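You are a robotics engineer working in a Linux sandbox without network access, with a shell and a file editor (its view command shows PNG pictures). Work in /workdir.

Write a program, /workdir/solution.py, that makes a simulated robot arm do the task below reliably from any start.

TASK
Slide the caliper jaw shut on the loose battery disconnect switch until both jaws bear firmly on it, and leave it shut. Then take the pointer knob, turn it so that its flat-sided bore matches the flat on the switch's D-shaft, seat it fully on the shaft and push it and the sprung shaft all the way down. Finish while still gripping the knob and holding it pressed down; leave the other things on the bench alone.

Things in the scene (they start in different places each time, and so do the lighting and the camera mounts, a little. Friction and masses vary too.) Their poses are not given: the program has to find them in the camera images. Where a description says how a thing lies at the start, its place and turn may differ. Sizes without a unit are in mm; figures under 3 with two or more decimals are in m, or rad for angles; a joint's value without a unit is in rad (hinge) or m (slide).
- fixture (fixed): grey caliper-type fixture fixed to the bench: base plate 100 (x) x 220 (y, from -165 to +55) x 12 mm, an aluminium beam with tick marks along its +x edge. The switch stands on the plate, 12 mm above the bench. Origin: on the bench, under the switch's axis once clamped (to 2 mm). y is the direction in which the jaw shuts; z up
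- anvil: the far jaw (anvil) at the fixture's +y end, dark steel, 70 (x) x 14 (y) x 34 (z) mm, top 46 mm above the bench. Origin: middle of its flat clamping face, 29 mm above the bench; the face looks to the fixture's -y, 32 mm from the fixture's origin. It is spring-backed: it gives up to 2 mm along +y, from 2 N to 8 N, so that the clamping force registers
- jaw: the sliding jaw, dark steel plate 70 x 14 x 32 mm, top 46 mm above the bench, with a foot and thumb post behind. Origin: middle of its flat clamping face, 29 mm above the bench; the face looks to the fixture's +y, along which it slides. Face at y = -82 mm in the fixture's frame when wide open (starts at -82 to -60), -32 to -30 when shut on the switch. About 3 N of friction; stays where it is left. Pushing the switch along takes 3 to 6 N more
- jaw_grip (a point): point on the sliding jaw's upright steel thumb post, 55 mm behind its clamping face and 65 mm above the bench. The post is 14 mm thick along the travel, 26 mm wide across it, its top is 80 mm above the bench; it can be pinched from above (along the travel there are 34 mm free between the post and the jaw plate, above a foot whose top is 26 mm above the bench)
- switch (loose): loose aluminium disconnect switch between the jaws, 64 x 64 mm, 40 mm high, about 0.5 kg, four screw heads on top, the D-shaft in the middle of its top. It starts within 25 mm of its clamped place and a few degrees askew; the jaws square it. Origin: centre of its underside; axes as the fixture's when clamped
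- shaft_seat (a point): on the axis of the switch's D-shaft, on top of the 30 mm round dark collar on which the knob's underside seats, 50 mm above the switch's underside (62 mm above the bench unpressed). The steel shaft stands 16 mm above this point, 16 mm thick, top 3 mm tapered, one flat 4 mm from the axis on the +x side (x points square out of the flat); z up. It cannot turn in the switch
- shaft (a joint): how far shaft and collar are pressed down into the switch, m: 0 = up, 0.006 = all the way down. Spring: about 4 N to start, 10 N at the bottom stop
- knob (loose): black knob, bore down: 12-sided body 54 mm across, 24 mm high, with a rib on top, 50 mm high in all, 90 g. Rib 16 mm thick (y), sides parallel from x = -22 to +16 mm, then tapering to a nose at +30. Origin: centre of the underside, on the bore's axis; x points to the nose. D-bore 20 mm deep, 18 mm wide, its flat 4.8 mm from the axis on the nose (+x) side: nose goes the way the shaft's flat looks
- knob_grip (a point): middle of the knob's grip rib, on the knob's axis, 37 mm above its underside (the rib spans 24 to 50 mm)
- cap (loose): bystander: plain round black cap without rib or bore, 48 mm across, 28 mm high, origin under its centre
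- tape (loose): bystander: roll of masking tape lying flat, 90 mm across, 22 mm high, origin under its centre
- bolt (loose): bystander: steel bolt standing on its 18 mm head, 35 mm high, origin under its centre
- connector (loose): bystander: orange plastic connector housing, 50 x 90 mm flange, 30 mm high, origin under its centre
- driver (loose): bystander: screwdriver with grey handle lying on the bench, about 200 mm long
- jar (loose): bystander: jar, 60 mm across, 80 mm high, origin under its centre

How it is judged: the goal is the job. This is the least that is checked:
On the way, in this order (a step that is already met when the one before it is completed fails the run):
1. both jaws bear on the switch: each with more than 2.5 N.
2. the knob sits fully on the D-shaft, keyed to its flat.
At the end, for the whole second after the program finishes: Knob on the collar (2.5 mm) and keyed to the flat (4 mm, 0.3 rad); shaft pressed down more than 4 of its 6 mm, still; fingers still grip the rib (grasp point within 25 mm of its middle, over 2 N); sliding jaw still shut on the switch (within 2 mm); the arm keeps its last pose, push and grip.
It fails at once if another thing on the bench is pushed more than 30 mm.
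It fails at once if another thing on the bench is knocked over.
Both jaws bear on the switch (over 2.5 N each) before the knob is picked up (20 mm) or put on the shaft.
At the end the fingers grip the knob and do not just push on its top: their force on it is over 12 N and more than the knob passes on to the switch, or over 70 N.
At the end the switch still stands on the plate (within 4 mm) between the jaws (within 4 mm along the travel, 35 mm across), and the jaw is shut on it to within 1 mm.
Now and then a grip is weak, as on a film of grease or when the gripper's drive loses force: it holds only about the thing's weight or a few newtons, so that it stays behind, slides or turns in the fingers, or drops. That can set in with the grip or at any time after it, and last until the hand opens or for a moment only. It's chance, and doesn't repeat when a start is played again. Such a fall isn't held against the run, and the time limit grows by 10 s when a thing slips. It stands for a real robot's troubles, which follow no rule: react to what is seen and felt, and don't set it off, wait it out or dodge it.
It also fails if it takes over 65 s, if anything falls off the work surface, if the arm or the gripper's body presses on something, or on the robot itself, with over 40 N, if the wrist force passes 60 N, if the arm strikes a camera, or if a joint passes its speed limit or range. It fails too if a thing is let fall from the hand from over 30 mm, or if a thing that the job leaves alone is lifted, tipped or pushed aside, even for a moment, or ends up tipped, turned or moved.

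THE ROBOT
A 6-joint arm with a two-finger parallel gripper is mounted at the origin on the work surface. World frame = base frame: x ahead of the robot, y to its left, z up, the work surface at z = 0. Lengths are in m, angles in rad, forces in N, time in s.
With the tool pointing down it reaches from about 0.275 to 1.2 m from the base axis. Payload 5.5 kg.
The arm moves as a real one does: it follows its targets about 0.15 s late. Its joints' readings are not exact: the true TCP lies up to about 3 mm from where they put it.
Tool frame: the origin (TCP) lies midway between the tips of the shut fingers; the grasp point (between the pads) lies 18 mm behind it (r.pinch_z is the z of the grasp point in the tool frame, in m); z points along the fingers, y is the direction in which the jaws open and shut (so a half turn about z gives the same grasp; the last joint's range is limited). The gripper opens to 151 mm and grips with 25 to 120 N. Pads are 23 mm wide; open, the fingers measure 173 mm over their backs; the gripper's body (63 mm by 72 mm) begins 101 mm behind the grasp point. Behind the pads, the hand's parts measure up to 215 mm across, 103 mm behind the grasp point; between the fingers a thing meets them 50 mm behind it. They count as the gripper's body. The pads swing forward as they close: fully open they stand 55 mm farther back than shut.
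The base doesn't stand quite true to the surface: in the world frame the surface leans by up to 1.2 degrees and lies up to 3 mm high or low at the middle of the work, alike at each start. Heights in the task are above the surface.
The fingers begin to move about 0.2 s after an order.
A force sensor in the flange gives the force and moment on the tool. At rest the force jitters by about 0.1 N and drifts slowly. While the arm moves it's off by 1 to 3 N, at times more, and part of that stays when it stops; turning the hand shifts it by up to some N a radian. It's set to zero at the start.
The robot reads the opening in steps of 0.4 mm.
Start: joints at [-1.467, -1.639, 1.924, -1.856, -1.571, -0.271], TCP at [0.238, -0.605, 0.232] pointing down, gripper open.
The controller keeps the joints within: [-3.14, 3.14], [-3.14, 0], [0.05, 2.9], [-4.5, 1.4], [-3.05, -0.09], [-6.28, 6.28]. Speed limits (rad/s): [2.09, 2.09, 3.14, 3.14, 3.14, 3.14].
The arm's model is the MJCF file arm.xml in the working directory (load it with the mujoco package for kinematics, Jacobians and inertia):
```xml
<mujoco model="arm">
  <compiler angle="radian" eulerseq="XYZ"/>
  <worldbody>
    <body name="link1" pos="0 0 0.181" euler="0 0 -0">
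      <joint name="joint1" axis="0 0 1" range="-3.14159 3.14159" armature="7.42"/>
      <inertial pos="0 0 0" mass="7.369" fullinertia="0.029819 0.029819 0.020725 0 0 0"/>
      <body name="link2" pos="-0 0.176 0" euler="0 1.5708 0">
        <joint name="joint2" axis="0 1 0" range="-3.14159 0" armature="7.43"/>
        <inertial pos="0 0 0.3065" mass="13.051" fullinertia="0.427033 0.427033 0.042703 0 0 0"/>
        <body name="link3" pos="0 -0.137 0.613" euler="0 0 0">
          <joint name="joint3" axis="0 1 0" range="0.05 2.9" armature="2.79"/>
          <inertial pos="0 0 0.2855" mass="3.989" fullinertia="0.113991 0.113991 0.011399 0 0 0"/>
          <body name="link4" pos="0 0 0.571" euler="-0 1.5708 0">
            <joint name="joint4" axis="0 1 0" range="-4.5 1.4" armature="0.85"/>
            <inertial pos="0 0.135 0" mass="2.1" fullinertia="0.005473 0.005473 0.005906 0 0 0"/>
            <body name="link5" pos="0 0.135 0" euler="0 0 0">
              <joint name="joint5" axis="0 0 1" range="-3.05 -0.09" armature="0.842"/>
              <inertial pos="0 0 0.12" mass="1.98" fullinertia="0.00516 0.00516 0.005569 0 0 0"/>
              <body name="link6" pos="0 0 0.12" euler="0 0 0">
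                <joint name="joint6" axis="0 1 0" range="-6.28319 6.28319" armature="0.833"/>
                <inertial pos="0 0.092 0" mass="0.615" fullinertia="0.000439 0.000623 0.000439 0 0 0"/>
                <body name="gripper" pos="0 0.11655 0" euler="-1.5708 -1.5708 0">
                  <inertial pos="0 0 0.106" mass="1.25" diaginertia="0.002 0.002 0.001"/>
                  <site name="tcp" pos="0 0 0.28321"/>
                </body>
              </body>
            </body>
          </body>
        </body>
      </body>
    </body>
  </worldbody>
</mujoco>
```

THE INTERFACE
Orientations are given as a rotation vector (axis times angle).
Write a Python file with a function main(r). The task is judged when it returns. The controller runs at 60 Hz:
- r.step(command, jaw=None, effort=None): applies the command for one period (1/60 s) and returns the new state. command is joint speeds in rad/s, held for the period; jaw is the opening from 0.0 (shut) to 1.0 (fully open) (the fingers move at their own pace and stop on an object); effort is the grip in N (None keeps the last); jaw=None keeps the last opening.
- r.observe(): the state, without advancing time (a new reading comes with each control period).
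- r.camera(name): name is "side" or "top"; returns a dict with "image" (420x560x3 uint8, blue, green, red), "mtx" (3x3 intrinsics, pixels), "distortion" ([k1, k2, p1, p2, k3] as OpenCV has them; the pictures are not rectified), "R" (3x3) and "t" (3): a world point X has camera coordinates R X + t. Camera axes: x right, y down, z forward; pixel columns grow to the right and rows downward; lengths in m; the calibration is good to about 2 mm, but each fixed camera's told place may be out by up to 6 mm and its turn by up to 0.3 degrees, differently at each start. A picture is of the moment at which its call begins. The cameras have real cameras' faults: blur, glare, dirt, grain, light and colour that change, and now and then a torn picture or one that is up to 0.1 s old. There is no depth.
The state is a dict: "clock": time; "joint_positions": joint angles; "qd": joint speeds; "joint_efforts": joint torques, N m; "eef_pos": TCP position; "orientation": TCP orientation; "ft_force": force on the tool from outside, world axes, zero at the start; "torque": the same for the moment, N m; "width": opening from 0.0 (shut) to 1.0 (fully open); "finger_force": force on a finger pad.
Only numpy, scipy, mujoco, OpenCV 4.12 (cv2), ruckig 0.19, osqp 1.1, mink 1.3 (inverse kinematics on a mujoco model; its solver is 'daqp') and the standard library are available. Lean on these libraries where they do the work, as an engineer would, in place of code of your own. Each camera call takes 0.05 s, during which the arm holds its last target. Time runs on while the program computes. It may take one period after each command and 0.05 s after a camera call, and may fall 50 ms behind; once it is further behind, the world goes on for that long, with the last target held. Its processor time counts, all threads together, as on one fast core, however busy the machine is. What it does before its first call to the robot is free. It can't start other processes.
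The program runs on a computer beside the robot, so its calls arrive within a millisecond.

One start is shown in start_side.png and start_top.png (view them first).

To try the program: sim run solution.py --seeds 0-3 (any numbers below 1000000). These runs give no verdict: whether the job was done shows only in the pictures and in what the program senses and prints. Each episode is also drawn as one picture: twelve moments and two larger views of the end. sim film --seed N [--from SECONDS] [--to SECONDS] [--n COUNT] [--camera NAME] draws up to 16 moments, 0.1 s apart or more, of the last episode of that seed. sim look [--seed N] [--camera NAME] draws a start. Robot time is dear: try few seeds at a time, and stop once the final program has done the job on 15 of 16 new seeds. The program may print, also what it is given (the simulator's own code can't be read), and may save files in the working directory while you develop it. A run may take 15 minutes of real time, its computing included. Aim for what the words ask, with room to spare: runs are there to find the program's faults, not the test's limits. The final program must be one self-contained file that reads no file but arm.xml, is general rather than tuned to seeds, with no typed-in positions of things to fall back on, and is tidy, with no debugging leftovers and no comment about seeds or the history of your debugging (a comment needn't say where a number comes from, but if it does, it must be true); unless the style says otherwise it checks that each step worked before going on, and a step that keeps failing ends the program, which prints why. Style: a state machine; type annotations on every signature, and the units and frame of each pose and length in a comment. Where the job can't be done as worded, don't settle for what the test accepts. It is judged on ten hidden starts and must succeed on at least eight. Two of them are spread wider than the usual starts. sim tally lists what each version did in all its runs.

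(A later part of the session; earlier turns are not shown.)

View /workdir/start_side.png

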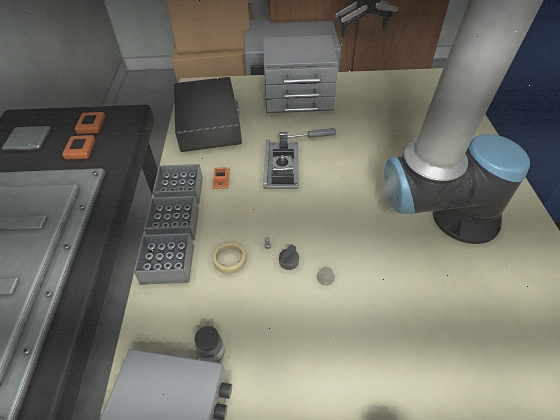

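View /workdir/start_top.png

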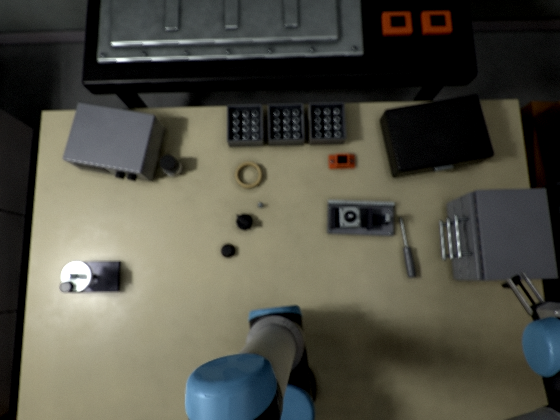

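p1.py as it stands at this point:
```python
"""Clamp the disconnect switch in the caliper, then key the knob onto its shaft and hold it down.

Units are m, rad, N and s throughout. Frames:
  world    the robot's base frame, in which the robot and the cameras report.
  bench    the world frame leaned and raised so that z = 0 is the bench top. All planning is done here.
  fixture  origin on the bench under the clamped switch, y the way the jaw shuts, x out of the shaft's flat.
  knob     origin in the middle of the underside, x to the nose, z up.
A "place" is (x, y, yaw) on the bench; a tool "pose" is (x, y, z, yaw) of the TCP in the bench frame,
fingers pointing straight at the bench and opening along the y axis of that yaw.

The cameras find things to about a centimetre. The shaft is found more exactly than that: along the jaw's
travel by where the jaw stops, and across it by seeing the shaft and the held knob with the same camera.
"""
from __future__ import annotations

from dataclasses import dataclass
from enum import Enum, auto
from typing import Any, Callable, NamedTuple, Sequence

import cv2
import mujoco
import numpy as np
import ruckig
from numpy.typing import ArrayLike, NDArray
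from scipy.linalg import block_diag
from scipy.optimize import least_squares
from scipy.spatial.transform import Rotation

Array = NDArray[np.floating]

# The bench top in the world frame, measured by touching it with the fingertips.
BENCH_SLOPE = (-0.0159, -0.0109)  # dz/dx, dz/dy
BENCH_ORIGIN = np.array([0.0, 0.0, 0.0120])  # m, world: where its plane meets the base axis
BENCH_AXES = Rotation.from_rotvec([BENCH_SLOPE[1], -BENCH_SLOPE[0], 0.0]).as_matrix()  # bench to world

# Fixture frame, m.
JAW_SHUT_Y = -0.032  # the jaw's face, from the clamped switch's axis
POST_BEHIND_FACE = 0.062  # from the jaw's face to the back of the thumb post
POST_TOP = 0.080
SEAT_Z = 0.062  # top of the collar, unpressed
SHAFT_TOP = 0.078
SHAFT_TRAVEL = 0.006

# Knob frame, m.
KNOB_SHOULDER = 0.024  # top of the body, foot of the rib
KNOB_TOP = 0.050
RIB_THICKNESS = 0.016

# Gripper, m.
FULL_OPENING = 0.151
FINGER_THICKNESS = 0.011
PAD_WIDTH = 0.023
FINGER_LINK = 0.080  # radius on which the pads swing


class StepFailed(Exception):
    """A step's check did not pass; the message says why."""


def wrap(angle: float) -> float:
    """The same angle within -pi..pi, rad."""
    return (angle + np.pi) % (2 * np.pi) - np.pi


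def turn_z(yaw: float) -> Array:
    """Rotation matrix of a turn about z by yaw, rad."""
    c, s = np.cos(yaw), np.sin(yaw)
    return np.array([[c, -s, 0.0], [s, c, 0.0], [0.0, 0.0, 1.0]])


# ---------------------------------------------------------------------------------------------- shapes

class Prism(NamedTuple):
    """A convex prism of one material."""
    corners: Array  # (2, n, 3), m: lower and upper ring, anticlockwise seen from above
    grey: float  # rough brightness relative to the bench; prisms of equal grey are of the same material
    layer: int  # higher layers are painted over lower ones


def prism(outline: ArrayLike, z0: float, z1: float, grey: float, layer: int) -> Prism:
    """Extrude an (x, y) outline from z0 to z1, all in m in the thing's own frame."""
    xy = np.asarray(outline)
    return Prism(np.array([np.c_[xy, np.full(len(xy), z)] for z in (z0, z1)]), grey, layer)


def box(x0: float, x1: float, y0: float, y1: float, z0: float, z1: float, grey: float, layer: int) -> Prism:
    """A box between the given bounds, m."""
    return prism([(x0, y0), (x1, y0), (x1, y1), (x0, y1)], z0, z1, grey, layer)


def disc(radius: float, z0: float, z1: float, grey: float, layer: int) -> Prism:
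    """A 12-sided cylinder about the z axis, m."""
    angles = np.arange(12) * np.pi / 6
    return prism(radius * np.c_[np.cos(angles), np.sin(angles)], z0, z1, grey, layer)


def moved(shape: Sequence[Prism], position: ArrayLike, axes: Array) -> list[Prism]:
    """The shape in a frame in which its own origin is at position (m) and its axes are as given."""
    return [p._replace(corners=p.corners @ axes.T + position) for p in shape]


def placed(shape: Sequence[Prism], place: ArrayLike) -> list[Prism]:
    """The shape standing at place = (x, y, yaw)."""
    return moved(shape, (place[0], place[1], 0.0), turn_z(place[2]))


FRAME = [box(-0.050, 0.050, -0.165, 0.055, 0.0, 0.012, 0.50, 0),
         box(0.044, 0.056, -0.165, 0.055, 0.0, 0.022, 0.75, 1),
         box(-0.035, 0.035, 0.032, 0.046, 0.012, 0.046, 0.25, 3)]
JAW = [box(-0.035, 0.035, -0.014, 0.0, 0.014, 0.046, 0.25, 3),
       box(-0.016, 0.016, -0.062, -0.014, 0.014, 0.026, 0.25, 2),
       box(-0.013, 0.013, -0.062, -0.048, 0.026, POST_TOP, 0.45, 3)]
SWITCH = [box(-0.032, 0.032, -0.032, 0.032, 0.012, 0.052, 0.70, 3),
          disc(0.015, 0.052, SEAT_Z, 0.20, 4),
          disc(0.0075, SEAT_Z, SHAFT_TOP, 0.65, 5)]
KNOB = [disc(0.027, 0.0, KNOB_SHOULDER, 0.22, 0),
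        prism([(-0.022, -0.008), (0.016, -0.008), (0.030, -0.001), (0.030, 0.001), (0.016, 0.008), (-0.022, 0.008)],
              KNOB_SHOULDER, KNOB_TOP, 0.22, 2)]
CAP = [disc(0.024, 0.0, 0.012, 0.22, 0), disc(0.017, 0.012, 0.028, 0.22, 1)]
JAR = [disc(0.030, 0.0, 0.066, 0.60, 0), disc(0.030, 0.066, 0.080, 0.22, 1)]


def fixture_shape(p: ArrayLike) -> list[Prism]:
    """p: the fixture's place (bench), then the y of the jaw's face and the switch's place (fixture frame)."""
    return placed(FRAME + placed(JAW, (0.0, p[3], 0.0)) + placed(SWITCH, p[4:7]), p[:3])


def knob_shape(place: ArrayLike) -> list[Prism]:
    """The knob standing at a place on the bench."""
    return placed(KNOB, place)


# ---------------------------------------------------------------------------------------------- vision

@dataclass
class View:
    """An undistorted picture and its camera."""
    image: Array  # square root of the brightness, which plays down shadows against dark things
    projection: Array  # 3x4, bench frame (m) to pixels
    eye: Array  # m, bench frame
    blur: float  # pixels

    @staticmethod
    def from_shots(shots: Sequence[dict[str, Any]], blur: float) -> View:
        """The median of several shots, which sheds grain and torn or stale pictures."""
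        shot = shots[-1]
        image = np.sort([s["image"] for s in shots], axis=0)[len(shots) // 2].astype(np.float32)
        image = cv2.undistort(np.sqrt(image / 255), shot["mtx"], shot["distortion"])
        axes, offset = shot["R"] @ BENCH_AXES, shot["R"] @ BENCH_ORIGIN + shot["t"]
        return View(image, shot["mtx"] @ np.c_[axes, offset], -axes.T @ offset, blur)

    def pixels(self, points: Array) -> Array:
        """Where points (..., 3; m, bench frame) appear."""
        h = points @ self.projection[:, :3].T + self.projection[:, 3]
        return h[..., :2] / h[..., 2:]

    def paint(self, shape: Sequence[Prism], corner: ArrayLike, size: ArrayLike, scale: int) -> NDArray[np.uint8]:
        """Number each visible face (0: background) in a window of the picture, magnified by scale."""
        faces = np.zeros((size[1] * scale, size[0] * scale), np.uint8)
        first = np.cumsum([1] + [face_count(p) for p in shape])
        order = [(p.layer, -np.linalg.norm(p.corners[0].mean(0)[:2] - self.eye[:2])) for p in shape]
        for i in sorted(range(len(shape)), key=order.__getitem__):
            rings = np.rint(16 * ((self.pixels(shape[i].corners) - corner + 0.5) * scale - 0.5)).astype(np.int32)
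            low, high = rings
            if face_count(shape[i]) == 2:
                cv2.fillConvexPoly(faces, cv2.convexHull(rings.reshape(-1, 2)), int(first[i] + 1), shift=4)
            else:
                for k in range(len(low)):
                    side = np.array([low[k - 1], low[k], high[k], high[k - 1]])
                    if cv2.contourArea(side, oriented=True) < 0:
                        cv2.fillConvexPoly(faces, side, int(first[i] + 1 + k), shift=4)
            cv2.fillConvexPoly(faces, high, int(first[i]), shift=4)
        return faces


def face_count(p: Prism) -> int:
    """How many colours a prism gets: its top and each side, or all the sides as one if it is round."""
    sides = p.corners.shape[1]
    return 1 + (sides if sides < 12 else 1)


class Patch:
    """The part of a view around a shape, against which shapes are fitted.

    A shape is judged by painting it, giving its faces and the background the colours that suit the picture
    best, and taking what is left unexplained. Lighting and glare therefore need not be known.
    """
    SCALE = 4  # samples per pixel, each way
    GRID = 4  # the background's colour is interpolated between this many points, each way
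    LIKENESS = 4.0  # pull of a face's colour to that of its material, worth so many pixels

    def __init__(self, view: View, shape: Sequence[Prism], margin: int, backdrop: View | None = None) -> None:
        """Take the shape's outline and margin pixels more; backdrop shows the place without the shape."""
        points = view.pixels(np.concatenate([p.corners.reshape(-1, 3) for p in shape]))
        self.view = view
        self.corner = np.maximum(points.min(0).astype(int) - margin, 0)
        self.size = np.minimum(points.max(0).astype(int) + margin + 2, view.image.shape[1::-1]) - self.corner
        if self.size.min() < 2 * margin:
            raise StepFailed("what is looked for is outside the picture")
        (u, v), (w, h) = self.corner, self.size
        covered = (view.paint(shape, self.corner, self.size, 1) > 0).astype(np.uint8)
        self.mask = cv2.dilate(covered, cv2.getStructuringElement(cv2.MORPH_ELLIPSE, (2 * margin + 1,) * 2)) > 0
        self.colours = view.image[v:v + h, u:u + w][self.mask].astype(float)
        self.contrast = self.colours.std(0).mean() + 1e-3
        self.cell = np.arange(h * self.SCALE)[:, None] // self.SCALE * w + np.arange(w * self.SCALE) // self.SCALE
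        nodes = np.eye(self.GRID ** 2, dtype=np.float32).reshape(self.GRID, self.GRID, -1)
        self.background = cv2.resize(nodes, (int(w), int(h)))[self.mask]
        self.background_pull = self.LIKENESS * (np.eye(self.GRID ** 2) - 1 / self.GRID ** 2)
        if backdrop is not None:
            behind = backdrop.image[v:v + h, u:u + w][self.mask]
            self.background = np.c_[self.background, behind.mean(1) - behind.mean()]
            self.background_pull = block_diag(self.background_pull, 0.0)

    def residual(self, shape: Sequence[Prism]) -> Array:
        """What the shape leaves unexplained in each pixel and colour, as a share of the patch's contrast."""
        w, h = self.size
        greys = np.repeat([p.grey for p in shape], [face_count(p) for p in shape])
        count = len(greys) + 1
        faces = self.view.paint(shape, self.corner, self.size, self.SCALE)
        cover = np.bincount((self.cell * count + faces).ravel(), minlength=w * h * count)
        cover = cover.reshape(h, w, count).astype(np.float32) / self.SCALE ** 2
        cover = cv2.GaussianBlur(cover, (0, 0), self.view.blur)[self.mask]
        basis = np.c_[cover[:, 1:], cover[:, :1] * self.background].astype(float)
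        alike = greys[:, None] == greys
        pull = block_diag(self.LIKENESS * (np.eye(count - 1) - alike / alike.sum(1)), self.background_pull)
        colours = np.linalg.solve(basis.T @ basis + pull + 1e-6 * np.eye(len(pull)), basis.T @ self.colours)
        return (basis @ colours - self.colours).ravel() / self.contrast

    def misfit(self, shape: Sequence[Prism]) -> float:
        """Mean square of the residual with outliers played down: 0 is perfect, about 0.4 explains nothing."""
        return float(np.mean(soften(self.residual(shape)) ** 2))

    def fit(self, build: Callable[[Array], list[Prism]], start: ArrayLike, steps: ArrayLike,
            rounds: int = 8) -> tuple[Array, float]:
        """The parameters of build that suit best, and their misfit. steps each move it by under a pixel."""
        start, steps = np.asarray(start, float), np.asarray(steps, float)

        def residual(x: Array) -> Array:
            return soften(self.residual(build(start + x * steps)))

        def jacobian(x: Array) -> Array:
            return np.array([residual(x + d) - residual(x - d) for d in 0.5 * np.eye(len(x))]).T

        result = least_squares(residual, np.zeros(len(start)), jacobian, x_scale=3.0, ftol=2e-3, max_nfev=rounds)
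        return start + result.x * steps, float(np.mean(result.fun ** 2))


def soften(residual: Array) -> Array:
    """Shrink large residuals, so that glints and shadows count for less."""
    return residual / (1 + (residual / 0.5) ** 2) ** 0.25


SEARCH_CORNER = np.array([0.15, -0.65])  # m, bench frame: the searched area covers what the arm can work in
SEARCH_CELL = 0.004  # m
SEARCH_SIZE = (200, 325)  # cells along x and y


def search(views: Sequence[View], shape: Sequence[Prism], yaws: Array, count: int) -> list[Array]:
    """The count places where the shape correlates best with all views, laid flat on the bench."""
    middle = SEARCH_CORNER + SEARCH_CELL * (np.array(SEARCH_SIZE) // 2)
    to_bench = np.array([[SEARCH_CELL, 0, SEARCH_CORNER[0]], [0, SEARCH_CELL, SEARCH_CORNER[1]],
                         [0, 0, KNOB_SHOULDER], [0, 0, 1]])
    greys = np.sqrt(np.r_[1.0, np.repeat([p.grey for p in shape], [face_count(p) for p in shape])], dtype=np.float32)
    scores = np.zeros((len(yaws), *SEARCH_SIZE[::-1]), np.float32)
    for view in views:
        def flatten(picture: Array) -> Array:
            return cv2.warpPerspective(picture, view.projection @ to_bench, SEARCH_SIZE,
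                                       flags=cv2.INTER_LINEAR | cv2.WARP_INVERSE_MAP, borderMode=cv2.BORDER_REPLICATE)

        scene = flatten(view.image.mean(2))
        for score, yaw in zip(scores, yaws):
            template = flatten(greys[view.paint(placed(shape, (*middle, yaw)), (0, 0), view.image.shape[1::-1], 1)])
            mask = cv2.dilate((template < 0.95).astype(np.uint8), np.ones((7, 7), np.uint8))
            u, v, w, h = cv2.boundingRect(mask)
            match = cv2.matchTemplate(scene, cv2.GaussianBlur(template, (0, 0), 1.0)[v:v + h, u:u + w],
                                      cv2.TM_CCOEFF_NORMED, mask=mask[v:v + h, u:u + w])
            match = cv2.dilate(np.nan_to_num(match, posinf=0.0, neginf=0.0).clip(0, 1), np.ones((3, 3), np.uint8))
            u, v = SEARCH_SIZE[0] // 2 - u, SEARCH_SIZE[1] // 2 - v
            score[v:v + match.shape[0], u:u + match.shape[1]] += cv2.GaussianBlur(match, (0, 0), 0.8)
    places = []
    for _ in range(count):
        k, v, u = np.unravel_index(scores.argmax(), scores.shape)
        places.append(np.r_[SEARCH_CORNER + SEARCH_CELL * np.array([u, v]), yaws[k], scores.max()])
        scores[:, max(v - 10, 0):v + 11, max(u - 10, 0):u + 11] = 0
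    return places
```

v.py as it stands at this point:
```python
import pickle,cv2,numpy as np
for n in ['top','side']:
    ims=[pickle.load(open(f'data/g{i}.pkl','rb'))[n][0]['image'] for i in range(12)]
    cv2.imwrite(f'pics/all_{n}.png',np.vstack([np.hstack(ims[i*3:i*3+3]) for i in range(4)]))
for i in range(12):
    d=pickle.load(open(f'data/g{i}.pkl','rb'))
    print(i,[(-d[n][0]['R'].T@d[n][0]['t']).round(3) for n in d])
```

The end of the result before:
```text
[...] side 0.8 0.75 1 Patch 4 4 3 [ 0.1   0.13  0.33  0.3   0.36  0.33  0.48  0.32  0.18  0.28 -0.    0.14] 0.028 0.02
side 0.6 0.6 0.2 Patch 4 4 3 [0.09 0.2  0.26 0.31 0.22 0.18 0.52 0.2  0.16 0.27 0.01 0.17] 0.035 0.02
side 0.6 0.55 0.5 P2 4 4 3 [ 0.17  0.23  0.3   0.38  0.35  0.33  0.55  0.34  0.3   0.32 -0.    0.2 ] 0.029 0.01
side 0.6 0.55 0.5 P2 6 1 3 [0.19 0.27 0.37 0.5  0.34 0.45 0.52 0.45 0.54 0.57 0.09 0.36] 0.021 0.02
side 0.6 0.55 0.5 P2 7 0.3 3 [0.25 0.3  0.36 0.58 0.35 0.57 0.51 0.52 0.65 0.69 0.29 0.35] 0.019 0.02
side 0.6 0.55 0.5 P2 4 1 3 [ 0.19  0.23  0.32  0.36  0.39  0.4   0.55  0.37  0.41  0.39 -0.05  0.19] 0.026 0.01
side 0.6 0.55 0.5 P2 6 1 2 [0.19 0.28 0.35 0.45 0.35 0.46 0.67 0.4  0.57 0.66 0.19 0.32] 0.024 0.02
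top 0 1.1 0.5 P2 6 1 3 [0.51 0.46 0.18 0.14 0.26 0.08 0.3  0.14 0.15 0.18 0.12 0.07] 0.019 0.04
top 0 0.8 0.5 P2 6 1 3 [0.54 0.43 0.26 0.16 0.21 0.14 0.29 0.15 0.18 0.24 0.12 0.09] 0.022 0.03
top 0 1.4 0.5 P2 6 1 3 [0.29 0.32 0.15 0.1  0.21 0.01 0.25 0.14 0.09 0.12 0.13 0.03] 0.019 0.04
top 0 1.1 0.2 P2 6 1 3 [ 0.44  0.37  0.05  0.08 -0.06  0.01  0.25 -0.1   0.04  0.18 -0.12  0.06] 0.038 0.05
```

```bash
cd /workdir; python - <<'E'
s=open('p1.py').read()
def rep(a,b):
    global s
    assert s.count(a)==1,a
    s=s.replace(a,b)
rep("box(0.044, 0.056, -0.165, 0.055, 0.0, 0.022,","box(0.046, 0.058, -0.165, 0.055, 0.0, 0.024,")
rep("JAR = [disc(0.030, 0.0, 0.066, 0.60, 0), disc(0.030, 0.066, 0.080, 0.22, 1)]\n",
'''HAND = [box(-PAD_WIDTH / 2, PAD_WIDTH / 2, 0.008, 0.019, 0.0, 0.040, 0.18, 2),
        box(-PAD_WIDTH / 2, PAD_WIDTH / 2, -0.019, -0.008, 0.0, 0.040, 0.18, 2),
        box(-0.015, 0.015, -0.044, 0.044, 0.042, 0.110, 0.55, 3)]  # shut on the rib; origin at the TCP, z up
''')
rep("        image = cv2.undistort(np.sqrt(image / 255), shot","        image = cv2.GaussianBlur(image, (0, 0), 0.6)  # takes out the camera's edge sharpening\n        image = cv2.undistort(np.sqrt(image / 255), shot")
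rep("GRID = 4 ","GRID = 7 "); rep("LIKENESS = 4.0","LIKENESS = 0.5")
rep("        self.background_pull = self.LIKENESS * (np.eye(self.GRID ** 2) - 1 / self.GRID ** 2)\n",
"        self.background_pull = self.LIKENESS * (np.eye(self.GRID ** 2) - 1 / self.GRID ** 2)\n        self.haze = np.argwhere(self.mask) / (h, w) - 0.5  # a slope of brightness across the shape\n")
rep("cover[:, :1] * self.background].astype(float)","cover[:, :1] * self.background, (1 - cover[:, :1]) * self.haze]")
rep("self.background_pull)\n        colours","self.background_pull,\n                          np.eye(2))\n        colours")
rep("""            return np.array([residual(x + d) - residual(x - d) for d in 0.5 * np.eye(len(x))]).T""",
"""            return np.array([residual(x + d) - residual(x - d) for d in 0.5 * np.eye(len(x))]).T""")
rep("ftol=2e-3","ftol=5e-3")
rep("np.r_[SEARCH_CORNER + SEARCH_CELL * np.array([u, v]), yaws[k], scores.max()]","np.r_[SEARCH_CORNER + SEARCH_CELL * np.array([u, v]), yaws[k]]")
rep("[0.15, -0.65]","[0.20, -0.55]"); rep("(200, 325)","(180, 288)")
s+='''

def fit_fixture(view: View, start: Array) -> tuple[Array, float]:
    """The parameters of fixture_shape as one camera sees them, and their misfit."""
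    steps = (0.002, 0.002, 0.02, 0.002, 0.002, 0.002, 0.05)
    return Patch(view, fixture_shape(start), 5).fit(fixture_shape, start, steps)


def fit_position(view: View, shape: Sequence[Prism], start: Array) -> Array:
    """The (x, y) at which one camera sees a shape that is given about its own origin; m, bench frame."""
    def build(xy: Array) -> list[Prism]:
        return placed(shape, (*xy, 0.0))

    return Patch(view, build(start), 6).fit(build, start, (0.002, 0.002))[0]


def find_fixture(side: View, top: View) -> tuple[Array, Array]:
    """The parameters of fixture_shape as the side camera sees them, and the origin's (x, y) as the top one does."""
    half_open = (-0.071, 0.0, -0.012, 0.0)
    place = search([side, top], fixture_shape((0, 0, 0, *half_open)), np.radians(np.arange(0, 360, 15)), 1)[0]
    seen = np.r_[place, half_open]
    for _ in range(2):
        seen, misfit = fit_fixture(side, seen)
    if misfit > 0.15 or not -0.090 < seen[3] < JAW_SHUT_Y + 0.006:
        raise StepFailed(f"nothing looks like the fixture (misfit {misfit:.2f})")
    seen[2] = wrap(seen[2])
    return seen, fit_position(top, fixture_shape((0.0, 0.0, *seen[2:])), place[:2])


def find_knob(side: View, top: View) -> Array:
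    """The upright knob's place on the bench, midway between where the two cameras see it."""
    envelope = [disc(0.029, 0.0, KNOB_TOP, 0.0, 0)]
    steps = (0.001, 0.001, 0.08)
    for start in search([side, top], KNOB, np.zeros(1), 4):
        try:
            xy = fit_position(side, KNOB, start[:2])
            patch = Patch(side, placed(envelope, (*xy, 0.0)), 3)
        except StepFailed:
            continue
        yaw = min(np.radians(np.arange(0, 360, 15)), key=lambda a: patch.misfit(knob_shape((*xy, a))))
        place, misfit = patch.fit(knob_shape, (*xy, yaw), steps)
        as_cap = patch.fit(lambda p: placed(CAP, (*p, 0.0)), xy, steps[:2])[1]
        if misfit > min(0.06, 0.8 * as_cap):
            continue
        top_xy = fit_position(top, knob_shape((0.0, 0.0, place[2])), start[:2])
        top_patch = Patch(top, placed(envelope, (*top_xy, 0.0)), 3)
        options = []
        for turn in (0.0, np.pi):
            from_side, side_misfit = patch.fit(knob_shape, place + (0.0, 0.0, turn), steps)
            from_top, top_misfit = top_patch.fit(knob_shape, (*top_xy, from_side[2]), steps)
            options.append((side_misfit ** 2 * top_misfit, np.r_[(from_side[:2] + from_top[:2]) / 2, from_side[2]]))
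        return min(options, key=lambda option: option[0])[1]
    raise StepFailed("no upright knob is to be seen on the bench")


class Hold(NamedTuple):
    """How the knob sits in the fingers, compared with where it is expected."""
    along: float  # m, toward the expected nose
    up: float  # m
    pitch: float  # rad, about the direction in which the fingers shut
    backwards: bool  # the nose points the other way
    misfit: float


def see_hold(side: View, backdrop: View | None, tcp: Array, yaw: float, depth: float) -> Hold:
    """Fit the held knob. tcp: m, bench frame as this camera has it; depth: m from there to the knob's underside."""
    def build(p: Array, turn: float) -> list[Prism]:
        knob = moved(KNOB, (0.0, 0.0, -depth), turn_z(turn))
        knob = moved(knob, (p[0], 0.0, p[1]), Rotation.from_euler("y", p[2]).as_matrix())
        return moved(knob + moved(HAND, (p[3], 0.0, p[4]), np.eye(3)), tcp, turn_z(yaw))

    p = np.zeros(5)
    steps = (0.0015, 0.0015, 0.05, 0.0015, 0.002)
    patch = Patch(side, build(p, 0.0)[:len(KNOB)], 7, backdrop)
    p = min((np.array([x, z, 0.0, 0.0, 0.0]) for x in np.linspace(-0.010, 0.010, 5) for z in (-0.010, -0.005, 0.0, 0.005)),
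            key=lambda q: patch.misfit(build(q, 0.0)))
    p = patch.fit(lambda q: build(q, 0.0), p, steps)[0]
    patch = Patch(side, build(p, 0.0)[:len(KNOB)] + build(p, np.pi)[:len(KNOB)], 3, backdrop)
    forwards = patch.fit(lambda q: build(q, 0.0), p, steps)
    backwards = patch.fit(lambda q: build(q, np.pi), p, steps)
    print("DBG hold", forwards, backwards)
    is_backwards = backwards[1] < 0.9 * forwards[1]
    p, misfit = backwards if is_backwards else forwards
    return Hold(p[0], p[1], p[2], is_backwards, misfit)
'''
open('p1.py','w').write(s)
E
cat > p2.py <<'E'


# ------------------------------------------------------------------------------------------------- arm

PERIOD = 1 / 60  # s
JOINT_SPEEDS = 0.85 * np.array([2.09, 2.09, 3.14, 3.14, 3.14, 3.14])  # rad/s
LEAD = 0.08  # s: slow moves aim this far ahead, which takes up much of the arm's lag
UP = np.array([0.0, 0.0, 1.0])
CAMERA_BLUR = {"side": 0.55, "top": 1.1}  # pixels


class Arm:
    """Moves the tool in the bench frame, fingers down, and reads its senses."""

    def __init__(self, robot: Any) -> None:
        self.model = mujoco.MjModel.from_xml_path("arm.xml")
        self.data = mujoco.MjData(self.model)
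        self.robot = robot
        self.state = robot.observe()
        self.joints = np.array(self.state["joint_positions"])  # rad: the controller's target
        axes = BENCH_AXES.T @ Rotation.from_rotvec(self.state["orientation"]).as_matrix()
        self.pose = np.r_[self.position, np.arctan2(axes[1, 0], axes[0, 0])]  # the commanded pose; yaw is unwrapped
        self.zero = np.zeros(3)  # N, world frame
        self.jaw: float | None = None  # share of the full opening
        self.effort: float | None = None  # N

    @property
    def position(self) -> Array:
        """Measured TCP position; m, bench frame."""
        return BENCH_AXES.T @ (self.state["eef_pos"] - BENCH_ORIGIN)

    @property
    def force(self) -> Array:
        """Force on the tool since the last tare; N, bench frame."""
        return BENCH_AXES.T @ (self.state["ft_force"] - self.zero)

    @property
    def opening(self) -> float:
        """Gap between the pads, m."""
        return self.state["width"] * FULL_OPENING

    @property
    def clock(self) -> float:
        """Time of the last reading, s."""
        return self.state["clock"]

    def send(self, pose: Array) -> None:
        """Aim the joints at a nearby pose for one control period."""
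        self.data.qpos[:] = self.joints
        mujoco.mj_kinematics(self.model, self.data)
        mujoco.mj_comPos(self.model, self.data)
        jacobian = np.zeros((6, 6))
        tcp = self.data.site("tcp")
        mujoco.mj_jacSite(self.model, self.data, jacobian[:3], jacobian[3:], tcp.id)
        axes = BENCH_AXES @ turn_z(pose[3]) @ np.diag([1.0, -1.0, -1.0])
        error = np.r_[BENCH_AXES @ pose[:3] + BENCH_ORIGIN - tcp.xpos,
                      Rotation.from_matrix(axes @ tcp.xmat.reshape(3, 3).T).as_rotvec()]
        speeds = np.linalg.solve(jacobian, error) / PERIOD
        speeds /= max(1.0, np.max(np.abs(speeds) / JOINT_SPEEDS))
        self.joints += speeds * PERIOD
        self.state = self.robot.step(speeds, jaw=self.jaw, effort=self.effort)

    def wait(self, seconds: float) -> None:
        """Hold the commanded pose."""
        for _ in range(round(seconds / PERIOD)):
            self.send(self.pose)

    def tare(self) -> None:
        """Let the arm come to rest, then zero the force."""
        self.wait(0.25)
        readings = []
        for _ in range(8):
            self.send(self.pose)
            readings.append(self.state["ft_force"])
        self.zero = np.mean(readings, axis=0)

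    def set_fingers(self, opening: float, effort: float | None = None) -> None:
        """Order an opening (m) and grip (N); the fingers act on it during the following moves."""
        self.jaw, self.effort = opening / FULL_OPENING, effort

    def move(self, position: ArrayLike, yaw: float | None = None, pace: float = 1.0) -> None:
        """Go straight through free space to position (m, bench frame); pace scales the acceleration."""
        goal = np.r_[position, self.pose[3] if yaw is None else yaw]
        motion = ruckig.InputParameter(4)
        motion.current_position, motion.target_position = self.pose.tolist(), goal.tolist()
        motion.max_velocity = [0.45, 0.45, 0.35, 1.8]
        motion.max_acceleration = (pace * np.array([1.5, 1.5, 1.5, 6.0])).tolist()
        motion.max_jerk = (pace * np.array([10.0, 10.0, 10.0, 40.0])).tolist()
        motion.synchronization = ruckig.Synchronization.Phase
        path = ruckig.Trajectory(4)
        ruckig.Ruckig(4).calculate(motion, path)
        for t in np.arange(PERIOD, path.duration + PERIOD, PERIOD):
            self.pose = np.array(path.at_time(min(t, path.duration))[0])
            self.send(self.pose)

    def move_z(self, z: float, pace: float = 1.0) -> None:
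        """Go straight up or down to the height z, m above the bench."""
        self.move((*self.pose[:2], z), pace=pace)

    def glide(self, velocity: Array) -> None:
        """Move for one control period at a slow velocity; m/s, bench frame."""
        self.pose[:3] += velocity * PERIOD
        self.send(self.pose + LEAD * np.r_[velocity, 0.0])

    def feel(self, direction: Array, distance: float, speed: float, force: float) -> bool:
        """Go up to distance (m) along a unit direction (bench frame); stop and say so if resisted by force (N)."""
        for _ in range(round(distance / (speed * PERIOD))):
            self.glide(speed * direction)
            if -self.force @ direction > force:
                self.pose[:3] += direction * ((self.position - self.pose[:3]) @ direction)
                self.send(self.pose)
                return True
        return False

    def look(self, camera: str, shots: int = 5) -> View:
        """Take a picture while standing still."""
        return View.from_shots([self.robot.camera(camera) for _ in range(shots)], CAMERA_BLUR[camera])

    def tool_yaw(self, yaw: float, then_turn: float = 0.0) -> float:
        """Of the yaws that give the same grasp as yaw, the nearest that keeps the wrist clear of its limits."""
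        options = self.pose[3] + wrap(2 * (yaw - self.pose[3])) / 2 + np.pi * np.array([0, -1, 1])

        def wrist(tool_yaw: float) -> float:
            """The last joint's angle with the arm pointing straight ahead."""
            return self.joints[5] - self.joints[0] - (tool_yaw - self.pose[3])

        return min(options, key=lambda a: (max(abs(wrist(a)), abs(wrist(a + then_turn))) > 5.0, abs(a - self.pose[3])))


def pad_rise(opening: float) -> float:
    """How far the fingertips stand above the TCP at an opening, m."""
    return FINGER_LINK - np.sqrt(FINGER_LINK ** 2 - (opening / 2) ** 2)


# ------------------------------------------------------------------------------------------------- job

TRAVEL_Z = 0.125  # m, TCP above the bench: a held knob clears the fixture and the loose things
PUSH_Z = 0.062  # m, TCP above the bench when pushing the thumb post
CLAMP_FORCE = 25.0  # N: more than the frictions and the anvil's spring together
GRASP_OPENING = 0.040  # m
GRIP_FORCE = 90.0  # N
TIP_GAP = 0.0008  # m between the fingertips and the knob's shoulder: as much of the pads on the rib as will go
HOLD_DEPTH = KNOB_SHOULDER + TIP_GAP - pad_rise(RIB_THICKNESS)  # m from the TCP down to the held knob's underside
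PRESS_FORCE = 18.0  # N: well over the 10 N of the shaft's spring
MAX_FAILURES = 4  # of any one step


class State(Enum):
    SURVEY = auto()
    SHUT_JAW = auto()
    CHECK_CLAMP = auto()
    FIND_KNOB = auto()
    GRASP = auto()
    LIFT = auto()
    AIM = auto()
    SEAT = auto()
    PRESS = auto()
    REGRIP = auto()
    SET_DOWN = auto()
    DONE = auto()


class Job:
    """The state machine. Each step checks its own result and raises StepFailed if that is not as it should be."""

    def __init__(self, arm: Arm) -> None:
        self.arm = arm
        self.home = arm.pose.copy()  # a pose from which the arm hides nothing
        self.views: tuple[View, View] | None = None  # side and top, as long as the knob lies as they show it
        self.backdrop: View | None = None  # the clamped fixture without the hand, from the side
        self.fixture = np.zeros(7)  # parameters of fixture_shape, as the side camera has them
        self.side_error = np.zeros(2)  # m, bench frame: add to what the side camera sees
        self.mean_error = np.zeros(2)  # m, bench frame: add to the mean of what both cameras see
        self.clamped_at = np.zeros(2)  # m, bench frame: a point level with the shaft along the travel, by touch
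        self.shaft = np.zeros(2)  # m, bench frame
        self.knob = np.zeros(3)  # its place on the bench
        self.nose = 0.0  # rad: yaw of the held knob's nose less the tool's yaw
        self.standing_z = HOLD_DEPTH  # m: the TCP's height when the held knob stands on the bench
        self.steps: dict[State, tuple[Callable[[], State], State]] = {  # the step, and where to go on if it fails
            State.SURVEY: (self.survey, State.SURVEY),
            State.SHUT_JAW: (self.shut_jaw, State.SURVEY),
            State.CHECK_CLAMP: (self.check_clamp, State.SHUT_JAW),
            State.FIND_KNOB: (self.find_knob, State.FIND_KNOB),
            State.GRASP: (self.grasp, State.FIND_KNOB),
            State.LIFT: (self.lift, State.SET_DOWN),
            State.AIM: (self.aim, State.SET_DOWN),
            State.SEAT: (self.seat, State.AIM),
            State.PRESS: (self.press, State.REGRIP),
            State.REGRIP: (self.regrip, State.REGRIP),
            State.SET_DOWN: (self.set_down, State.FIND_KNOB),
        }

    def run(self) -> None:
        """Go from step to step until the job is done or a step keeps failing."""
        state, failures = State.SURVEY, dict.fromkeys(State, 0)
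        while state is not State.DONE:
            step, fallback = self.steps[state]
            print("DBG", state.name, round(self.arm.clock, 2))
            try:
                state = step()
            except StepFailed as failure:
                failures[state] += 1
                print(f"{self.arm.clock:.1f} s: {state.name} failed: {failure}")
                if failures[state] == MAX_FAILURES:
                    print(f"Giving up: {state.name} failed {MAX_FAILURES} times.")
                    return
                state = fallback
        print(f"{self.arm.clock:.1f} s: done; the knob is seated and held down with {self.arm.force[2]:.0f} N.")

    @property
    def travel(self) -> Array:
        """Unit vector along which the jaw shuts, bench frame."""
        return turn_z(self.fixture[2])[:, 1]

    @property
    def knob_height(self) -> float:
        """Height of the held knob's underside above the bench, m."""
        return self.arm.position[2] - self.standing_z

    def rise(self) -> None:
        """Go up to the travelling height, unless already above it."""
        self.arm.move_z(max(self.arm.pose[2], TRAVEL_Z))

    def look_around(self) -> tuple[View, View]:
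        """Side and top views with the arm out of the way."""
        if np.linalg.norm(self.arm.pose[:3] - self.home[:3]) > 0.01:
            self.arm.move_z(self.home[2])
            self.arm.move(self.home[:3])
            self.arm.wait(0.3)
        return self.arm.look("side"), self.arm.look("top")

    def check_grip(self) -> None:
        """Fail unless the fingers are shut firmly on something as thick as the rib."""
        if abs(self.arm.opening - RIB_THICKNESS) > 0.002:
            raise StepFailed(f"the fingers stand {1000 * self.arm.opening:.1f} mm apart, so they are not on the rib")
        if self.arm.state["finger_force"] < 0.8 * GRIP_FORCE:
            raise StepFailed(f"the grip is only {self.arm.state['finger_force']:.0f} N")

    def close_on_rib(self) -> None:
        """Shut the fingers and check the grip."""
        self.arm.set_fingers(0.0, GRIP_FORCE)
        self.arm.wait(0.8)
        self.check_grip()

    def look_at_hold(self, backdrop: View | None) -> Hold:
        """See how the knob sits in the fingers; fail if it has slid down, tilted or is gone."""
        self.arm.wait(0.3)
        self.check_grip()
        tcp = self.arm.position - np.r_[self.side_error, self.standing_z - HOLD_DEPTH]
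        hold = see_hold(self.arm.look("side", 3), backdrop, tcp, self.arm.pose[3] + self.nose, HOLD_DEPTH)
        if hold.misfit > 0.1 or abs(hold.pitch) > 0.15 or abs(hold.up) > 0.006 or abs(hold.along) > 0.014:
            raise StepFailed(f"the knob does not sit right in the fingers: {hold}")
        return hold

    def lower(self, height: float, speed: float, force: float) -> bool:
        """Lower the held knob to height (m), yielding sideways; stop and say so if resisted by force (N)."""
        while self.knob_height > height:
            push = self.arm.force
            if push[2] > force:
                self.arm.pose[2] = self.arm.position[2]
                return True
            self.arm.glide(np.r_[self.sideways_give(), -speed / (1 + (np.linalg.norm(push[:2]) / 3.0) ** 2)])
        return False

    def sideways_give(self) -> Array:
        """The (x, y) velocity that relieves a sideways force on the tool; m/s, bench frame."""
        push = self.arm.force[:2]
        return 0.0008 * (push - np.clip(push, -0.7, 0.7))

    def survey(self) -> State:
        """Find the fixture and how far its jaw is open."""
        self.views = self.look_around()
        self.fixture, from_top = find_fixture(*self.views)
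        self.side_error = (from_top - self.fixture[:2]) / 2
        self.mean_error = np.zeros(2)
        print("DBG fixture", self.fixture, self.side_error)
        if np.linalg.norm(self.side_error) > 0.015:
            raise StepFailed("the cameras disagree on where the fixture is")
        return State.SHUT_JAW

    def shut_jaw(self) -> State:
        """Push the thumb post with the shut fingers until the jaw stops hard, and note where it rests."""
        arm, travel = self.arm, self.travel
        origin = np.r_[self.fixture[:2] + self.side_error, 0.0]
        reach = POST_BEHIND_FACE + FINGER_THICKNESS  # from the TCP to the jaw's face

        def face_y() -> float:
            """The y of the jaw's face while the fingers touch the post; m, fixture frame."""
            return (arm.position - origin) @ travel + reach

        start = origin + travel * (self.fixture[3] - reach - 0.018)
        arm.set_fingers(0.0, GRIP_FORCE)
        arm.move((*start[:2], max(arm.pose[2], TRAVEL_Z)), arm.tool_yaw(self.fixture[2]))
        arm.move_z(POST_TOP + 0.008)
        arm.tare()
        if arm.feel(-UP, arm.pose[2] - PUSH_Z, 0.025, 5.0):
            raise StepFailed("the fingers met something on the way down behind the thumb post")
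        arm.feel(travel, JAW_SHUT_Y - 0.008 - face_y(), 0.025, 15.0)
        stopped = arm.feel(travel, 0.022, 0.008, CLAMP_FORCE)
        arm.wait(0.3)
        print("DBG stop", face_y(), arm.force)
        easing = []  # the anvil's spring may give some way back as the push eases
        for _ in range(60):
            arm.glide(-0.004 * travel)
            easing.append((face_y(), -arm.force @ travel))
        faces, pushes = np.transpose(easing)
        rest = faces[np.argmax(pushes < np.median(pushes[-10:]) + 1.0)]
        print("DBG rest", rest)
        self.rise()
        if not stopped or abs(rest - JAW_SHUT_Y) > 0.012:
            raise StepFailed(f"the jaw did not stop on the switch (its face is at y = {1000 * rest:.0f} mm)")
        self.clamped_at = (origin + travel * (rest - JAW_SHUT_Y))[:2]
        return State.CHECK_CLAMP

    def check_clamp(self) -> State:
        """See that the switch is square between the jaws, and correct the cameras by where it was felt to be."""
        self.arm.wait(0.2)
        self.backdrop = self.arm.look("side")
        seen, _ = fit_fixture(self.backdrop, np.r_[self.fixture[:3], JAW_SHUT_Y, self.fixture[4], 0.0, 0.0])
        print("DBG clamp", seen)
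        if abs(seen[3] - JAW_SHUT_Y) > 0.006 or abs(seen[5]) > 0.006:
            raise StepFailed(f"the jaw is seen at y = {1000 * seen[3]:.0f} mm and the switch at {1000 * seen[5]:.0f} mm")
        travel = self.travel[:2]
        shaft = seen[:2] + turn_z(seen[2])[:2, :2] @ seen[4:6]
        correction = travel * ((self.clamped_at - shaft - self.side_error) @ travel)
        self.side_error += correction
        self.mean_error += correction
        self.shaft = shaft + self.side_error
        print("DBG shaft", self.shaft, correction)
        return State.FIND_KNOB

    def find_knob(self) -> State:
        """Find the knob, in fresh pictures if it may have moved."""
        views, self.views = self.views or self.look_around(), None
        self.knob = find_knob(*views) + np.r_[self.mean_error, 0.0]
        print("DBG knob", self.knob)
        return State.GRASP

    def grasp(self) -> State:
        """Straddle the rib, feel for the knob's shoulder, and grip just above it."""
        arm = self.arm
        arm.set_fingers(GRASP_OPENING)
        yaw = arm.tool_yaw(self.knob[2], wrap(self.fixture[2] - self.knob[2]))
        self.nose = wrap(self.knob[2] - yaw)
        arm.move((*self.knob[:2], arm.pose[2]), yaw)
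        arm.move_z(KNOB_TOP + 0.006)
        arm.tare()
        shoulder_z = KNOB_SHOULDER - pad_rise(GRASP_OPENING)  # the TCP's height when the tips touch the shoulder
        touched = (arm.feel(-UP, arm.pose[2] - shoulder_z - 0.005, 0.022, 5.0)
                   or arm.feel(-UP, 0.012, 0.007, 4.0))
        height_error = arm.position[2] - shoulder_z
        print("DBG shoulder", touched, height_error)
        if not touched or abs(height_error) > 0.007:
            raise StepFailed("the fingertips did not come down on the knob's shoulder")
        self.standing_z = HOLD_DEPTH + height_error
        arm.move_z(self.standing_z)
        try:
            self.close_on_rib()
        except StepFailed:
            self.let_go()
            raise
        return State.LIFT

    def let_go(self) -> None:
        """Open the fingers clear of the rib."""
        self.arm.set_fingers(GRASP_OPENING)
        self.arm.wait(0.6)

    def lift(self) -> State:
        """Raise the knob just off the bench, turn its nose the way the shaft's flat looks, and see that it came."""
        arm = self.arm
        arm.move_z(self.standing_z + 0.012, pace=0.5)
        self.check_grip()
        arm.move(arm.pose[:3], arm.pose[3] + wrap(self.fixture[2] - self.nose - arm.pose[3]))
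        if self.look_at_hold(None).backwards:
            self.nose += np.pi
            arm.move(arm.pose[:3], arm.pose[3] + np.copysign(np.pi, arm.joints[5]))
        return State.AIM

    def aim(self) -> State:
        """Carry the knob over the shaft and line it up by sight."""
        arm = self.arm
        arm.move_z(TRAVEL_Z, pace=0.5)
        self.check_grip()
        arm.move((*self.shaft, TRAVEL_Z), pace=0.5)
        hold = self.look_at_hold(self.backdrop)
        arm.move(arm.pose[:3] - hold.along * turn_z(self.fixture[2])[:, 0])
        return State.SEAT

    def seat(self) -> State:
        """Lower the bore over the shaft; if it lands on the shaft's end, try a little way off to each side."""
        arm = self.arm
        clear_z = self.standing_z + SHAFT_TOP + 0.004
        centre = np.r_[arm.pose[:2], clear_z]
        for offset in ((0.0, 0.0), (0.003, 0.0), (-0.003, 0.0), (0.0, 0.003), (0.0, -0.003)):  # m, fixture frame
            arm.move(centre + turn_z(self.fixture[2])[:, :2] @ offset)
            arm.tare()
            blocked = self.lower(SEAT_Z + 0.004, 0.010, 8.0)
            print("DBG seat", offset, blocked, self.knob_height, turn_z(self.fixture[2]).T @ (arm.position - centre), arm.force)
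            if not blocked:
                return State.PRESS
            arm.move_z(clear_z)
            self.check_grip()
        raise StepFailed("the bore does not go over the shaft")

    def press(self) -> State:
        """Push knob and shaft down to the stop, settle on a steady force, and check depth and grip."""
        arm = self.arm
        bottom = SEAT_Z - SHAFT_TRAVEL
        self.lower(bottom - 0.005, 0.007, 14.0)
        for _ in range(60):
            arm.glide(np.r_[self.sideways_give(), 0.00015 * (arm.force[2] - PRESS_FORCE)])
        arm.wait(0.2)
        print("DBG press", self.knob_height, arm.force, turn_z(self.fixture[2]).T @ (arm.position - np.r_[self.shaft, 0]))
        self.check_grip()
        if abs(self.knob_height - bottom) > 0.003 or arm.force[2] < 14.0:
            raise StepFailed(f"{arm.force[2]:.0f} N hold the knob {1000 * (self.knob_height - bottom):+.1f} mm "
                             "from the bottom stop")
        return State.DONE

    def regrip(self) -> State:
        """Let the shaft up, leave the knob standing on the collar, and take hold of it afresh."""
        self.arm.move_z(self.standing_z + SEAT_Z + 0.001)
        self.let_go()
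        self.close_on_rib()
        return State.PRESS

    def set_down(self) -> State:
        """Put the knob back where it was taken, if it is still in the fingers, and let go."""
        arm = self.arm
        if arm.opening > RIB_THICKNESS / 2:
            if np.linalg.norm(arm.pose[:2] - self.knob[:2]) > 0.01:
                arm.move_z(TRAVEL_Z, pace=0.5)
                arm.move((*self.knob[:2], TRAVEL_Z), pace=0.5)
            arm.move_z(min(arm.pose[2], self.standing_z + 0.025), pace=0.5)
            arm.tare()
            arm.feel(-UP, arm.pose[2] - self.standing_z + 0.002, 0.012, 5.0)
        self.let_go()
        return State.FIND_KNOB


def main(r: Any) -> None:
    """Do the job with the robot r."""
    cv2.setNumThreads(1)
    Job(Arm(r)).run()
E
cat > wrap.txt <<'E'


_main = main
def main(r):
    import pickle, os, time
    np.set_printoptions(precision=4, suppress=True, linewidth=200)
    log=[]; shots=[]; holds=[]
    class P:
        def observe(s): return r.observe()
        def step(s,*a,**k):
            st=r.step(*a,**k); log.append(np.r_[st['clock'],st['eef_pos'],st['ft_force'],st['torque'],st['width'],st['finger_force'],st['joint_positions'][5]]); return st
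        def camera(s,n):
            c=r.camera(n); shots.append((n,len(log),c)); return c
    global see_hold
    sh=see_hold
    def see_hold(side,bd,*a):
        holds.append((len(shots),bd is not None,a)); return sh(side,bd,*a)
    name='runs/%d.pkl'%(time.time_ns()//1000%10**10)
    print('LOG',name)
    try: _main(P())
    finally: pickle.dump((np.array(log),shots,holds),open(name,'wb'))
E
mkdir -p runs; cat p1.py p2.py > work.py; cat work.py wrap.txt > dev.py
cat > t5.py <<'E'
from work import *
import pickle,time
np.set_printoptions(precision=4,suppress=True,linewidth=170)
cv2.setNumThreads(1)
for i in range(12):
    d=pickle.load(open(f'data/g{i}.pkl','rb')); V=[View.from_shots(d[n],CAMERA_BLUR[n]) for n in ('side','top')]
    t=time.process_time(); f,tp=find_fixture(*V); t1=time.process_time(); k=find_knob(*V)
    print(i,f,tp-f[:2],k,'%.1f %.1f'%(t1-t,time.process_time()-t1))
E
OMP_NUM_THREADS=1 OPENBLAS_NUM_THREADS=1 python t5.py
```

```text
0 [ 0.4466 -0.0071 -0.3372 -0.0611 -0.0024 -0.0045 -0.0725] [ 0.0055 -0.0036] [0.5409 0.2961 4.4289] 1.7 0.4
1 [ 0.4685 -0.1011  0.0575 -0.0714  0.0018 -0.0137  0.019 ] [ 0.0031 -0.0053] [0.5173 0.201  1.7313] 1.4 0.4
2 [ 0.6066 -0.0463 -0.2969 -0.0735  0.0015 -0.0091  0.0015] [-0.0013 -0.0001] [0.5095 0.1279 4.485 ] 1.7 0.3
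3 [ 0.6123 -0.0009 -0.2892 -0.0725 -0.0043 -0.0078 -0.067 ] [-0.0006 -0.0078] [0.591  0.1399 5.0428] 1.8 0.3
4 [ 0.4531  0.0623  0.3205 -0.0608 -0.002  -0.0166  0.0077] [-0.0093  0.0063] [0.5615 0.3038 5.438 ] 2.0 0.3
5 [ 0.6037 -0.0933 -0.0909 -0.0807  0.     -0.0148  0.0549] [ 0.0002 -0.0078] [0.6336 0.3208 2.1353] 1.6 0.4
6 [ 0.5215 -0.0087 -0.1524 -0.0701 -0.0071 -0.0033 -0.0407] [-0.0003 -0.006 ] [0.4997 0.2801 0.0505] 2.2 0.4
7 [ 0.5107  0.0892 -0.1978 -0.0743  0.0016 -0.0098 -0.0156] [ 0.0002 -0.006 ] [0.4492 0.3452 1.3374] 1.8 0.5
8 [ 0.4603 -0.0312  0.1991 -0.0775 -0.0059 -0.0096 -0.0341] [ 0.0038 -0.0005] [0.6162 0.2702 4.2443] 1.8 0.4
9 [ 0.5941 -0.1312  0.204  -0.0773 -0.0063 -0.0088 -0.0497] [ 0.004  -0.0144] [0.6762 0.2505 4.0317] 1.9 0.5
10 [ 0.6078 -0.1795 -0.2444 -0.0676  0.0076 -0.0168  0.0803] [ 0.0021 -0.0071] [0.6654 0.2148 5.2565] 1.5 0.4
11 [ 0.5501 -0.1747 -0.3277 -0.0685  0.0027 -0.0077  0.0351] [-0.0067 -0.0033] [0.535  0.2129 5.391 ] 1.5 0.4
```

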